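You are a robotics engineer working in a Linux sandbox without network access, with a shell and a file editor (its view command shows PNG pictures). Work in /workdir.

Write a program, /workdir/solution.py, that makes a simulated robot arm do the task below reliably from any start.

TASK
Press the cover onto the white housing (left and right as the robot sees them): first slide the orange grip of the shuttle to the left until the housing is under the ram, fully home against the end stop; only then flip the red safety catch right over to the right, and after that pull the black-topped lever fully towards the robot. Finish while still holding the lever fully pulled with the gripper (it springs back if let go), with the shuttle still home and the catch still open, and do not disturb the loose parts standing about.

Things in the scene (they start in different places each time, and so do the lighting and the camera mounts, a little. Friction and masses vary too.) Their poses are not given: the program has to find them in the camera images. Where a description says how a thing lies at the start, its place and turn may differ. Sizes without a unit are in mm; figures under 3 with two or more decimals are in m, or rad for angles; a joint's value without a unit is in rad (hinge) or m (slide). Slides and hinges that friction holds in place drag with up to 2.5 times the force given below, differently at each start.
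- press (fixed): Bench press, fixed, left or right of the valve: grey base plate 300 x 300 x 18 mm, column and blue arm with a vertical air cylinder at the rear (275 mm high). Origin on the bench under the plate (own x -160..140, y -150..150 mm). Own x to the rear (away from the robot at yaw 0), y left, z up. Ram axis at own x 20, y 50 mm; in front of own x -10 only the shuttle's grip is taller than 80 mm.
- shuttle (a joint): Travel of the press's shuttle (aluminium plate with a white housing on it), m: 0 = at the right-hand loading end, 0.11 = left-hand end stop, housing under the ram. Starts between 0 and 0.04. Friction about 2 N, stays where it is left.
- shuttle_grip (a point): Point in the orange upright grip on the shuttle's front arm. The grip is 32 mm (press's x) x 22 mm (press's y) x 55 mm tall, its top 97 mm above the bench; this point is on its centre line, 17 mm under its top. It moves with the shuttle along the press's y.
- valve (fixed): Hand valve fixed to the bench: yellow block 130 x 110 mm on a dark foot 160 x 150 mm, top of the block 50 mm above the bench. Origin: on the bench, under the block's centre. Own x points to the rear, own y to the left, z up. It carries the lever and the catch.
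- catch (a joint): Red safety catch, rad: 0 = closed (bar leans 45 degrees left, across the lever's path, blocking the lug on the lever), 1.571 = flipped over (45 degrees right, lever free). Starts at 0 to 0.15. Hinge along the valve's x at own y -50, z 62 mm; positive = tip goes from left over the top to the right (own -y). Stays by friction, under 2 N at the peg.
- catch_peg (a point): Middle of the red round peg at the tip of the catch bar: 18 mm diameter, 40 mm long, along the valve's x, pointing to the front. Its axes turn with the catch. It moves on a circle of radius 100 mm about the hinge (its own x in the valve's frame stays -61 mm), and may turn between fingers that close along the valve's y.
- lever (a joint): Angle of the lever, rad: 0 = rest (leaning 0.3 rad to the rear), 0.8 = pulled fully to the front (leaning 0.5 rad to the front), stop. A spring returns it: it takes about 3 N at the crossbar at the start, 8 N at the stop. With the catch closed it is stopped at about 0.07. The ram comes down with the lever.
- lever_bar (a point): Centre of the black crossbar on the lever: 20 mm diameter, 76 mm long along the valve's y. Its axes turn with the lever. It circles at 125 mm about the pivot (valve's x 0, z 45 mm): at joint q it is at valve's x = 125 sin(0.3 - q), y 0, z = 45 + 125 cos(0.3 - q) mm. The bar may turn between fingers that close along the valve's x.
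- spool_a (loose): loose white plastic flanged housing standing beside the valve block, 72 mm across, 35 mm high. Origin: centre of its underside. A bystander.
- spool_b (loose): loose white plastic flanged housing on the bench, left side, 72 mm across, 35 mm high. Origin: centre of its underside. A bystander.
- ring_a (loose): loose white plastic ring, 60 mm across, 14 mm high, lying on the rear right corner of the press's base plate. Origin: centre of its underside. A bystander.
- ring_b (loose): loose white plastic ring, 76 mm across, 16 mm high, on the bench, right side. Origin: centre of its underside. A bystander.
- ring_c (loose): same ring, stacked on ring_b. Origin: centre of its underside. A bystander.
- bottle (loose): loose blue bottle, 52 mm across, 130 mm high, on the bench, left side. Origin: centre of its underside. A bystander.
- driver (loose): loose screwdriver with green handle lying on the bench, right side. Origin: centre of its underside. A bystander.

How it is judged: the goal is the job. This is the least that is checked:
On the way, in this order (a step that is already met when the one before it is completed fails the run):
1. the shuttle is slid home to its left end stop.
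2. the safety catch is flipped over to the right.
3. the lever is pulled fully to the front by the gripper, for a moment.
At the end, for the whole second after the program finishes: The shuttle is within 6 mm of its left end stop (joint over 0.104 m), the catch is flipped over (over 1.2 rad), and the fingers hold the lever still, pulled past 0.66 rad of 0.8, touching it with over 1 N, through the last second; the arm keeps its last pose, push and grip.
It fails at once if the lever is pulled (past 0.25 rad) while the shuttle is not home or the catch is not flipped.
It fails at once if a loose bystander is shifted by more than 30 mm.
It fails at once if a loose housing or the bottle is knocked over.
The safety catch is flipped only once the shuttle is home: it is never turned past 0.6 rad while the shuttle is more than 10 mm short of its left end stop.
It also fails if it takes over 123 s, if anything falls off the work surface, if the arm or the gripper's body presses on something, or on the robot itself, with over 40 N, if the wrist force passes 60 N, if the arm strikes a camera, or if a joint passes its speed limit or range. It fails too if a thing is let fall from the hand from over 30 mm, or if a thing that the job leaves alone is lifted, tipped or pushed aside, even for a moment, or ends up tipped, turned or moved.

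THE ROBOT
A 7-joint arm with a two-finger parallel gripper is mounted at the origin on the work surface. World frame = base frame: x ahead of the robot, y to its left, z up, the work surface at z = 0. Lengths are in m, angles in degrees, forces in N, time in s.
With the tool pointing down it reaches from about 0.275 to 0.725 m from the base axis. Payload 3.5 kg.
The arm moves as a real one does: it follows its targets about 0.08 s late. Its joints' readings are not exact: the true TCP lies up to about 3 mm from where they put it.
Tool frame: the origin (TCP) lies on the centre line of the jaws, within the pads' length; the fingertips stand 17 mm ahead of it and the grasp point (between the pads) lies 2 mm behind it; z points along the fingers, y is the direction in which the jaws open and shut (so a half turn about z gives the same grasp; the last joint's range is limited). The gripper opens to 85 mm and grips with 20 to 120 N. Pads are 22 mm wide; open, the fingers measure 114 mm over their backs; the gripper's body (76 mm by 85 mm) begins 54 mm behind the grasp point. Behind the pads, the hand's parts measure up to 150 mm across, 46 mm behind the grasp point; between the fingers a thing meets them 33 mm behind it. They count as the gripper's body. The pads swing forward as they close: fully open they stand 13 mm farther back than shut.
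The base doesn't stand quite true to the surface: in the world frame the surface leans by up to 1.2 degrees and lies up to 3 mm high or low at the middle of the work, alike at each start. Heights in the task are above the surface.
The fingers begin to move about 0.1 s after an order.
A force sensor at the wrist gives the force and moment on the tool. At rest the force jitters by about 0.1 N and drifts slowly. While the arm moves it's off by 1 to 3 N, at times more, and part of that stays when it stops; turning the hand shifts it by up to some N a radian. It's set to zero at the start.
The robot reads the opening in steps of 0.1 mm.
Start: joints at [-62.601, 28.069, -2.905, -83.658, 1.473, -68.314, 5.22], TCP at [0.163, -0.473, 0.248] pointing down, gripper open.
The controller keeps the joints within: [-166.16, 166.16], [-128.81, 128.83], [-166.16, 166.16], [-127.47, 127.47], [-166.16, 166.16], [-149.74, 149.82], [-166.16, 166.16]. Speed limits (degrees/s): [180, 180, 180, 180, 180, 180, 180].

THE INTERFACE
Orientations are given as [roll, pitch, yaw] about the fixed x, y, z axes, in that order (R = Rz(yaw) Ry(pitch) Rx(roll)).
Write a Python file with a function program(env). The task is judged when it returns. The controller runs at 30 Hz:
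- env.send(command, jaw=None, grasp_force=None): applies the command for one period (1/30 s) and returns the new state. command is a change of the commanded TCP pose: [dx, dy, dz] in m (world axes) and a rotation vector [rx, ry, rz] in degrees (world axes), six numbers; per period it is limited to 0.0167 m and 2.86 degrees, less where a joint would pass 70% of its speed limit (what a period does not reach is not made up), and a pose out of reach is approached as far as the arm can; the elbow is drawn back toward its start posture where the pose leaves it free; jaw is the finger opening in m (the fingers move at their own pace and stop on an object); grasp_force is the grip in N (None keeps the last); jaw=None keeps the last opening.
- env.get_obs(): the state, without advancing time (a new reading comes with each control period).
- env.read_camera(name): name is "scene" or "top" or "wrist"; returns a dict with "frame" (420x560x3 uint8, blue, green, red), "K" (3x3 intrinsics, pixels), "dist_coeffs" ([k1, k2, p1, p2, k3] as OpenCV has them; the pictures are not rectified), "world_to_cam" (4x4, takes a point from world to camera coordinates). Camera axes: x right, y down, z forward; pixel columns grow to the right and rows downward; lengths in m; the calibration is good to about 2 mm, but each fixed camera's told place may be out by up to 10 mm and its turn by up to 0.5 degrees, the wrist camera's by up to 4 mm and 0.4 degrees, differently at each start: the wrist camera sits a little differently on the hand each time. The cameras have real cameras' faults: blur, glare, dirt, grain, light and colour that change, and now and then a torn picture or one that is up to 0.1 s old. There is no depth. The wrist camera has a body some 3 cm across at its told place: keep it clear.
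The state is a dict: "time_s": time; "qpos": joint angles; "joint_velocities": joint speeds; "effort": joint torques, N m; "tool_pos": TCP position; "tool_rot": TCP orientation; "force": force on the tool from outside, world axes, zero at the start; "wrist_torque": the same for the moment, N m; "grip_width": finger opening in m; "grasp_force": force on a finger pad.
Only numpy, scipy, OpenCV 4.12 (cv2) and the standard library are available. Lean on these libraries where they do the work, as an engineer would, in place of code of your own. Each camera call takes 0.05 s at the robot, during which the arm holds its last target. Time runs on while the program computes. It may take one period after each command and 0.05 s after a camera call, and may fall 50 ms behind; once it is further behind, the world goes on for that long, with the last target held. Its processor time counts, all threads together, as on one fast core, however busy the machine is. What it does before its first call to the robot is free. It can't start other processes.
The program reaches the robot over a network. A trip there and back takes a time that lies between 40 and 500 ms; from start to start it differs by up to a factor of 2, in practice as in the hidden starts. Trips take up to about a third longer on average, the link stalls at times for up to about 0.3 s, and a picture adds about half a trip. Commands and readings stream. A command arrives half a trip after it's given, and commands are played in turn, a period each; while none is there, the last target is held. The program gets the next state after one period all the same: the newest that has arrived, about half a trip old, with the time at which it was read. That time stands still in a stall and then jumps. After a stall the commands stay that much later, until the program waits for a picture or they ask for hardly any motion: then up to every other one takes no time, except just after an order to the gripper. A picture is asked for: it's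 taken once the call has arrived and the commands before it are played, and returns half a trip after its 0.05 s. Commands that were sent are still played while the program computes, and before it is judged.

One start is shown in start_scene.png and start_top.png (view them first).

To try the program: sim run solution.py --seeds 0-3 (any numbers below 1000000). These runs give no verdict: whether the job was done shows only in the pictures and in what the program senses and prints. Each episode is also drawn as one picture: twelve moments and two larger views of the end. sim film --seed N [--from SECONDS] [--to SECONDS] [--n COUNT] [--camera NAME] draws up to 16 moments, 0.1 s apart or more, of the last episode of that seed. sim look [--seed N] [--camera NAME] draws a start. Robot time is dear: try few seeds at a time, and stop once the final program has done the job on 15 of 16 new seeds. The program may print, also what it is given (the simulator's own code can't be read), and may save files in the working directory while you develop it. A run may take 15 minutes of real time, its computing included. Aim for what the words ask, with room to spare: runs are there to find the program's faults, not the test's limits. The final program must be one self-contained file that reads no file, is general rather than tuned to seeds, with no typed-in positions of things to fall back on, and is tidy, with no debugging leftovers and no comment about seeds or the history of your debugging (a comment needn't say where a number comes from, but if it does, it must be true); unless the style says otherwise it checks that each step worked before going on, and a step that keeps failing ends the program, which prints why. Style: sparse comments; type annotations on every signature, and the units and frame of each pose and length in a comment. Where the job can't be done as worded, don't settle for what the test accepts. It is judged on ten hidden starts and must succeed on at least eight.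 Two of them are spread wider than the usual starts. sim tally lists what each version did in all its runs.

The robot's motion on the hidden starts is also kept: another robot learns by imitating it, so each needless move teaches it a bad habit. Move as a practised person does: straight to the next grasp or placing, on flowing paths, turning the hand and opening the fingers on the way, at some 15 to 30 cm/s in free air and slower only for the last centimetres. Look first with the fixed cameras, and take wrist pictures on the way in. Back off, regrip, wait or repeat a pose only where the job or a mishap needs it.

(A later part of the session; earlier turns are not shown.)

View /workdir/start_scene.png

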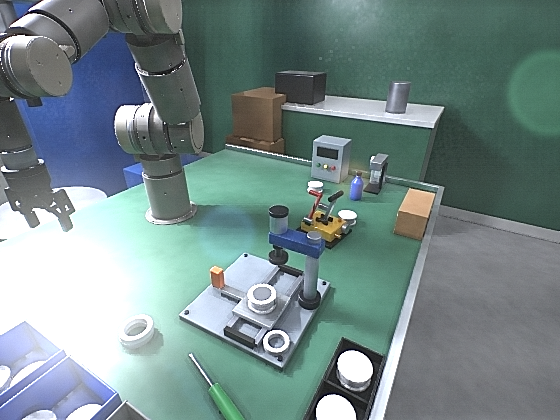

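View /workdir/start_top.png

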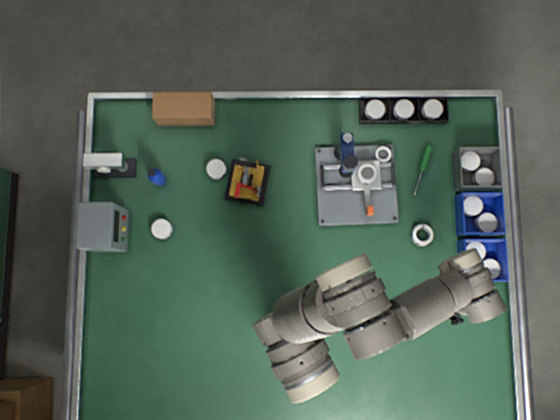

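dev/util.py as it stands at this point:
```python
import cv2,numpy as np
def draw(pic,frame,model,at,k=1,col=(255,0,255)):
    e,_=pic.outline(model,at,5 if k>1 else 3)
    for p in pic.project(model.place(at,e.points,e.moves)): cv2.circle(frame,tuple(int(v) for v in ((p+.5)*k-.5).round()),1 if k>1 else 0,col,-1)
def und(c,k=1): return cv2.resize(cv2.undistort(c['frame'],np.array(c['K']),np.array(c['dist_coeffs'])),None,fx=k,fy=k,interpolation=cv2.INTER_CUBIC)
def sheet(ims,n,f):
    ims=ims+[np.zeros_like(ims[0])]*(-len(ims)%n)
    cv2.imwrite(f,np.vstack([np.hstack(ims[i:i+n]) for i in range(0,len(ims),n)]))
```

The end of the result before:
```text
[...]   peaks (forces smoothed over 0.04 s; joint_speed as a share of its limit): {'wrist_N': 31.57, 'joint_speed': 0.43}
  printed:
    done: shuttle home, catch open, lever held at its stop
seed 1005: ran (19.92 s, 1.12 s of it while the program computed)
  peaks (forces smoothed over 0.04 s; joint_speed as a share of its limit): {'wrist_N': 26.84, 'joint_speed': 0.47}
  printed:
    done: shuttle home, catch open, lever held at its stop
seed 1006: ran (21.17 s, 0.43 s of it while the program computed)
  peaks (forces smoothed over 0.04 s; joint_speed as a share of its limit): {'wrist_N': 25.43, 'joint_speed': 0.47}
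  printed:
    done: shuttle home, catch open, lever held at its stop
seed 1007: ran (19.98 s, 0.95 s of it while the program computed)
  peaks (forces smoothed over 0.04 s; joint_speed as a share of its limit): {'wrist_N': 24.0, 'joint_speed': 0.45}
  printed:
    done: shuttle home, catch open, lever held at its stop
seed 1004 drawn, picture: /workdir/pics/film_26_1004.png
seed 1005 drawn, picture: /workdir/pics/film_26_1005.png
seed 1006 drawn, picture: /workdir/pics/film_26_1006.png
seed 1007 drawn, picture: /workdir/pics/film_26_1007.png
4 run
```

```bash
cd /workdir; sim run solution.py --seeds 1008-1011; sim run solution.py --seeds 1012-1015; cat > dev/ends.py <<'E'
import cv2,glob,sys,numpy as np; sys.path[:0]=['dev']; from util import sheet
for name,rng in (('m.png',range(1000,1008)),('z.png',range(1008,1016))):
    ims=[]
    for s in rng:
        im=cv2.imread(glob.glob(f'pics/film_*_{s}.png')[0]); w=im[675:1125,100:500]; t=cv2.resize(im[760:1010,720:1100],None,fx=1.6,fy=1.8,interpolation=cv2.INTER_CUBIC)
        x=np.hstack([w,t]); cv2.putText(x,str(s),(5,25),0,.8,(0,255,255),2); ims.append(x)
    sheet(ims,2,name)
E
python3 dev/ends.py; sim film --seed 1005 --from 12 --to 19.9 --n 16 --camera wrist
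```

View /workdir/m.png

View /workdir/z.png

```text
seed 1008: ran (18.55 s, 1.16 s of it while the program computed)
  peaks (forces smoothed over 0.04 s; joint_speed as a share of its limit): {'wrist_N': 23.56, 'joint_speed': 0.4}
  printed:
    done: shuttle home, catch open, lever held at its stop
seed 1009: ran (20.23 s, 1.13 s of it while the program computed)
  peaks (forces smoothed over 0.04 s; joint_speed as a share of its limit): {'wrist_N': 20.97, 'joint_speed': 0.46}
  printed:
    done: shuttle home, catch open, lever held at its stop
seed 1010: ran (19.32 s, 0.62 s of it while the program computed)
  peaks (forces smoothed over 0.04 s; joint_speed as a share of its limit): {'wrist_N': 36.18, 'joint_speed': 0.46}
  printed:
    done: shuttle home, catch open, lever held at its stop
seed 1011: ran (17.5 s, 0.68 s of it while the program computed)
  peaks (forces smoothed over 0.04 s; joint_speed as a share of its limit): {'wrist_N': 28.6, 'joint_speed': 0.47}
  printed:
    done: shuttle home, catch open, lever held at its stop
seed 1008 drawn, picture: /workdir/pics/film_30_1008.png
seed 1009 drawn, picture: /workdir/pics/film_30_1009.png
seed 1010 drawn, picture: /workdir/pics/film_30_1010.png
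seed 1011 drawn, picture: /workdir/pics/film_30_1011.png
4 run
seed 1012: ran (19.8 s, 0.52 s of it while the program computed)
  peaks (forces smoothed over 0.04 s; joint_speed as a share of its limit): {'wrist_N': 27.75, 'joint_speed': 0.47}
  printed:
    done: shuttle home, catch open, lever held at its stop
seed 1013: ran (18.23 s, 0.62 s of it while the program computed)
  peaks (forces smoothed over 0.04 s; joint_speed as a share of its limit): {'wrist_N': 29.68, 'joint_speed': 0.42}
  printed:
    done: shuttle home, catch open, lever held at its stop
seed 1014: ran (20.03 s, 1.1 s of it while the program computed)
  peaks (forces smoothed over 0.04 s; joint_speed as a share of its limit): {'wrist_N': 32.93, 'joint_speed': 0.44}
  printed:
    done: shuttle home, catch open, lever held at its stop
seed 1015: ran (20.37 s, 1.25 s of it while the program computed)
  peaks (forces smoothed over 0.04 s; joint_speed as a share of its limit): {'wrist_N': 28.08, 'joint_speed': 0.47}
  printed:
    done: shuttle home, catch open, lever held at its stop
seed 1012 drawn, picture: /workdir/pics/film_34_1012.png
seed 1013 drawn, picture: /workdir/pics/film_34_1013.png
seed 1014 drawn, picture: /workdir/pics/film_34_1014.png
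seed 1015 drawn, picture: /workdir/pics/film_34_1015.png
4 run
picture: /workdir/pics/part_0_1005.png
```

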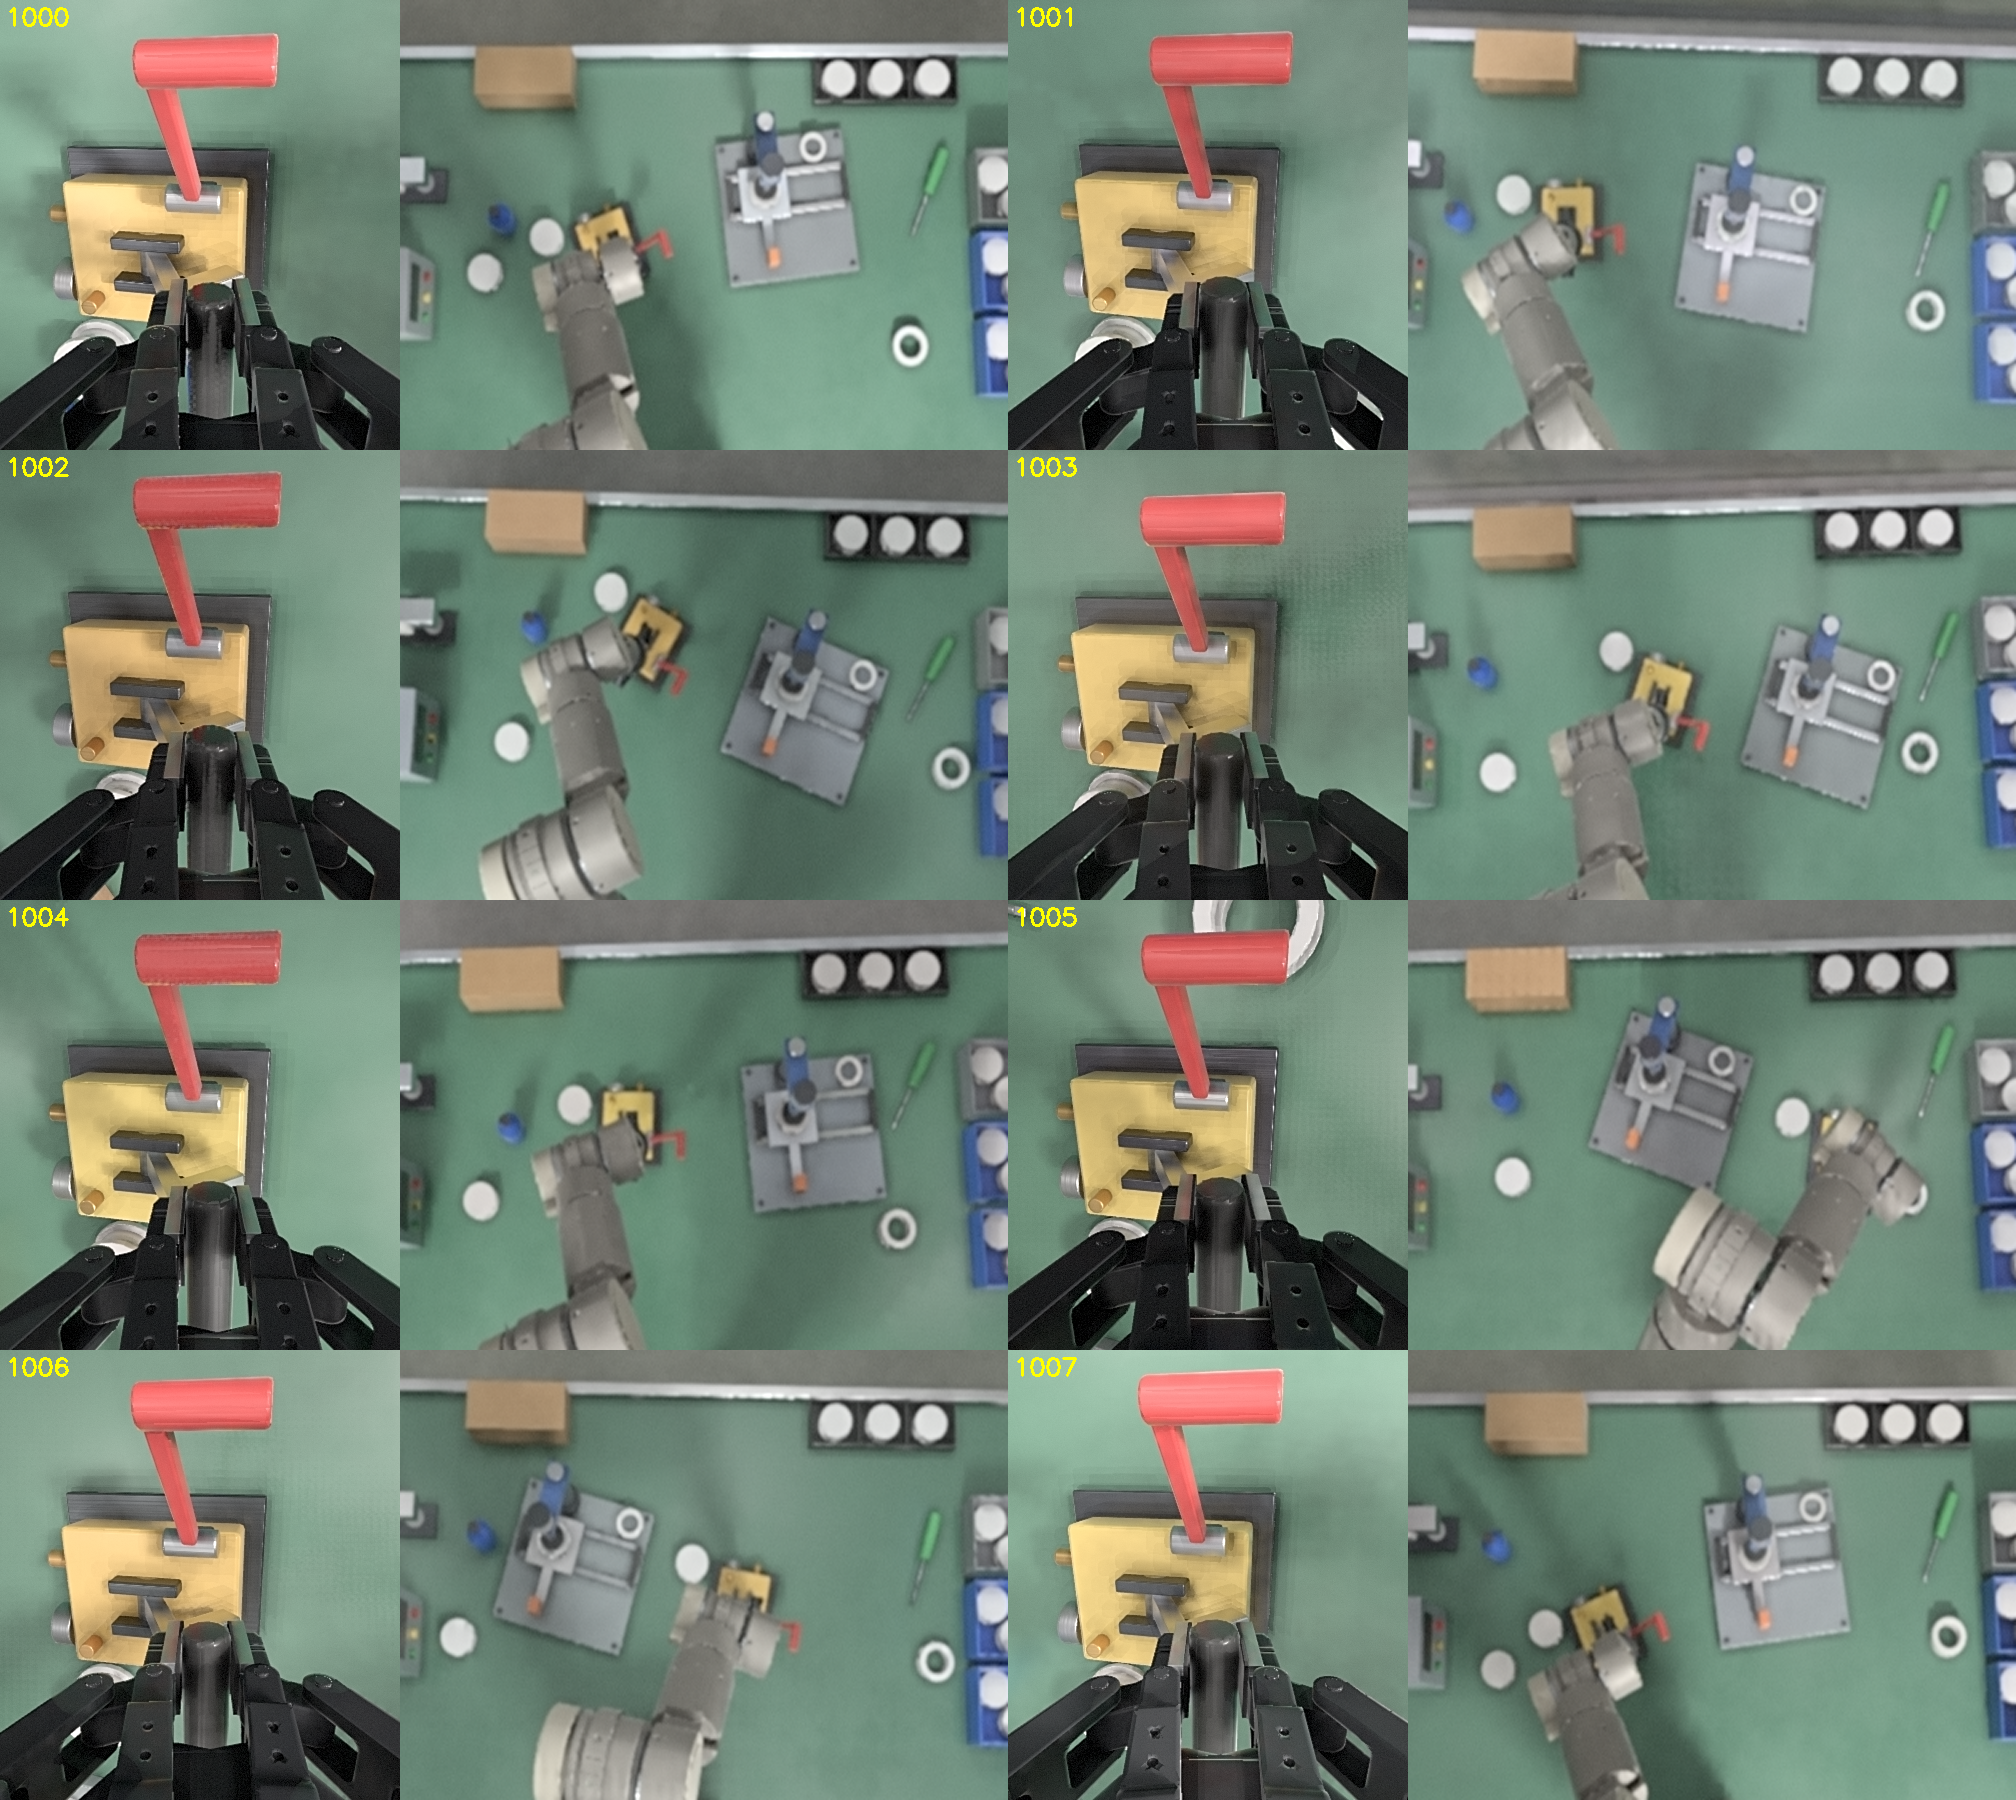

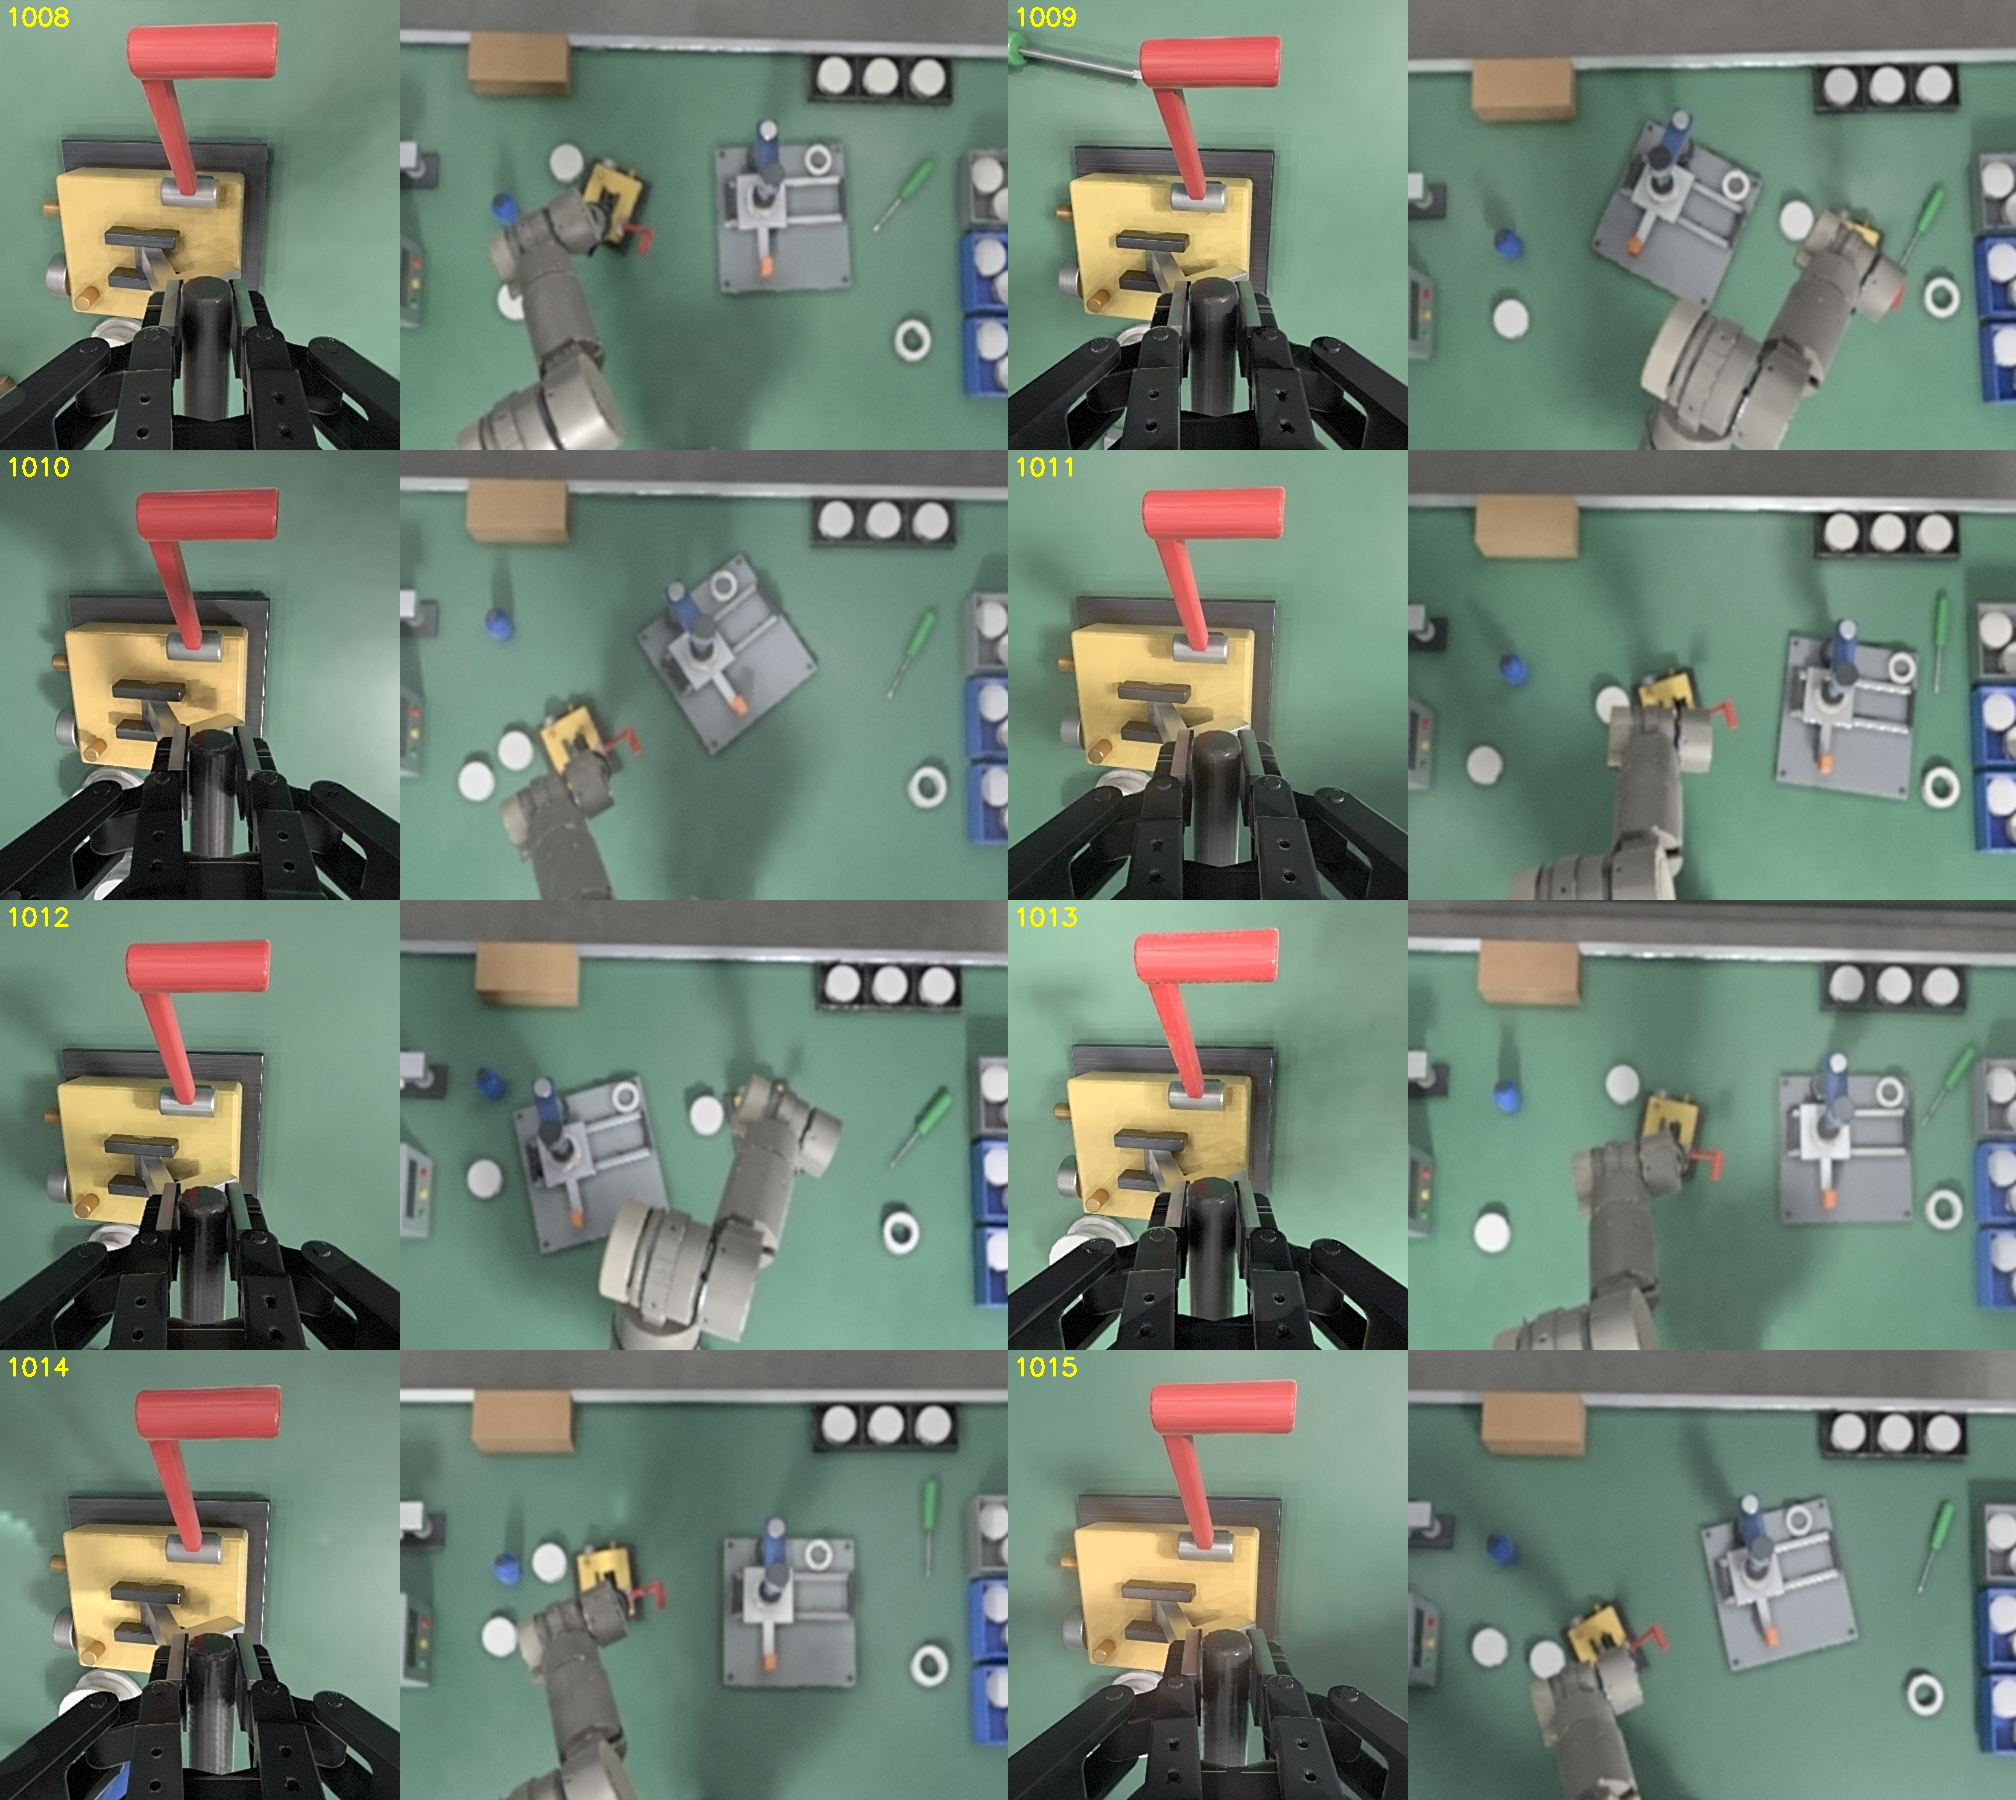

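View /workdir/pics/part_0_1005.png

```bash
cd /workdir; sim tally; wc -l solution.py; grep -nE "seed|pickle|open\(" solution.py
```

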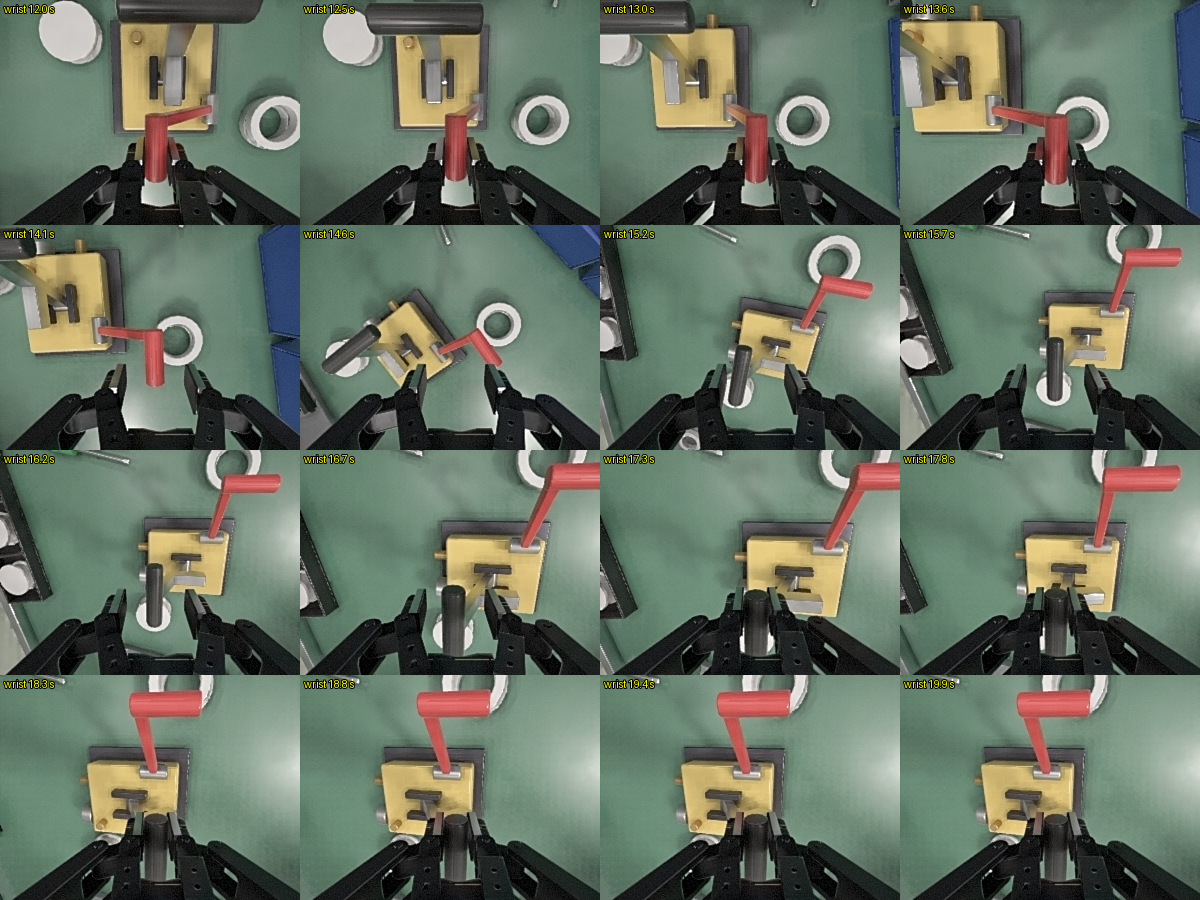

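```text
version 1, dev/cap.py: 1 runs, on seeds 0; peak wrist force 0 N, highest fall 0 mm, largest shift of a thing to be left alone 0 mm
version 2, dev/survey.py: 3 runs, on seeds 0-2; peak wrist force 42 N, highest fall 0 mm, largest shift of a thing to be left alone 0 mm
version 3, dev/logged.py: 1 runs, on seeds 1; peak wrist force 31 N, highest fall 0 mm, largest shift of a thing to be left alone 0 mm
version 4, dev/logged.py: 3 runs, on seeds 0,2,103; peak wrist force 43 N, highest fall 0 mm, largest shift of a thing to be left alone 0 mm
version 5, dev/logged.py: 4 runs, on seeds 25,72,88,139; peak wrist force 34 N, highest fall 0 mm, largest shift of a thing to be left alone 0 mm
version 6, dev/burst.py: 1 runs, on seeds 139; peak wrist force 2 N, highest fall 0 mm, largest shift of a thing to be left alone 0 mm
version 7, dev/logged.py: 4 runs, on seeds 200-203; peak wrist force 33 N, highest fall 0 mm, largest shift of a thing to be left alone 0 mm
version 8, dev/inject.py: 1 runs, on seeds 203; peak wrist force 28 N, highest fall 0 mm, largest shift of a thing to be left alone 0 mm
version 9, solution.py as it stands: 16 runs, on seeds 1000-1015; peak wrist force 36 N, highest fall 0 mm, largest shift of a thing to be left alone 0 mm
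580 solution.py
```

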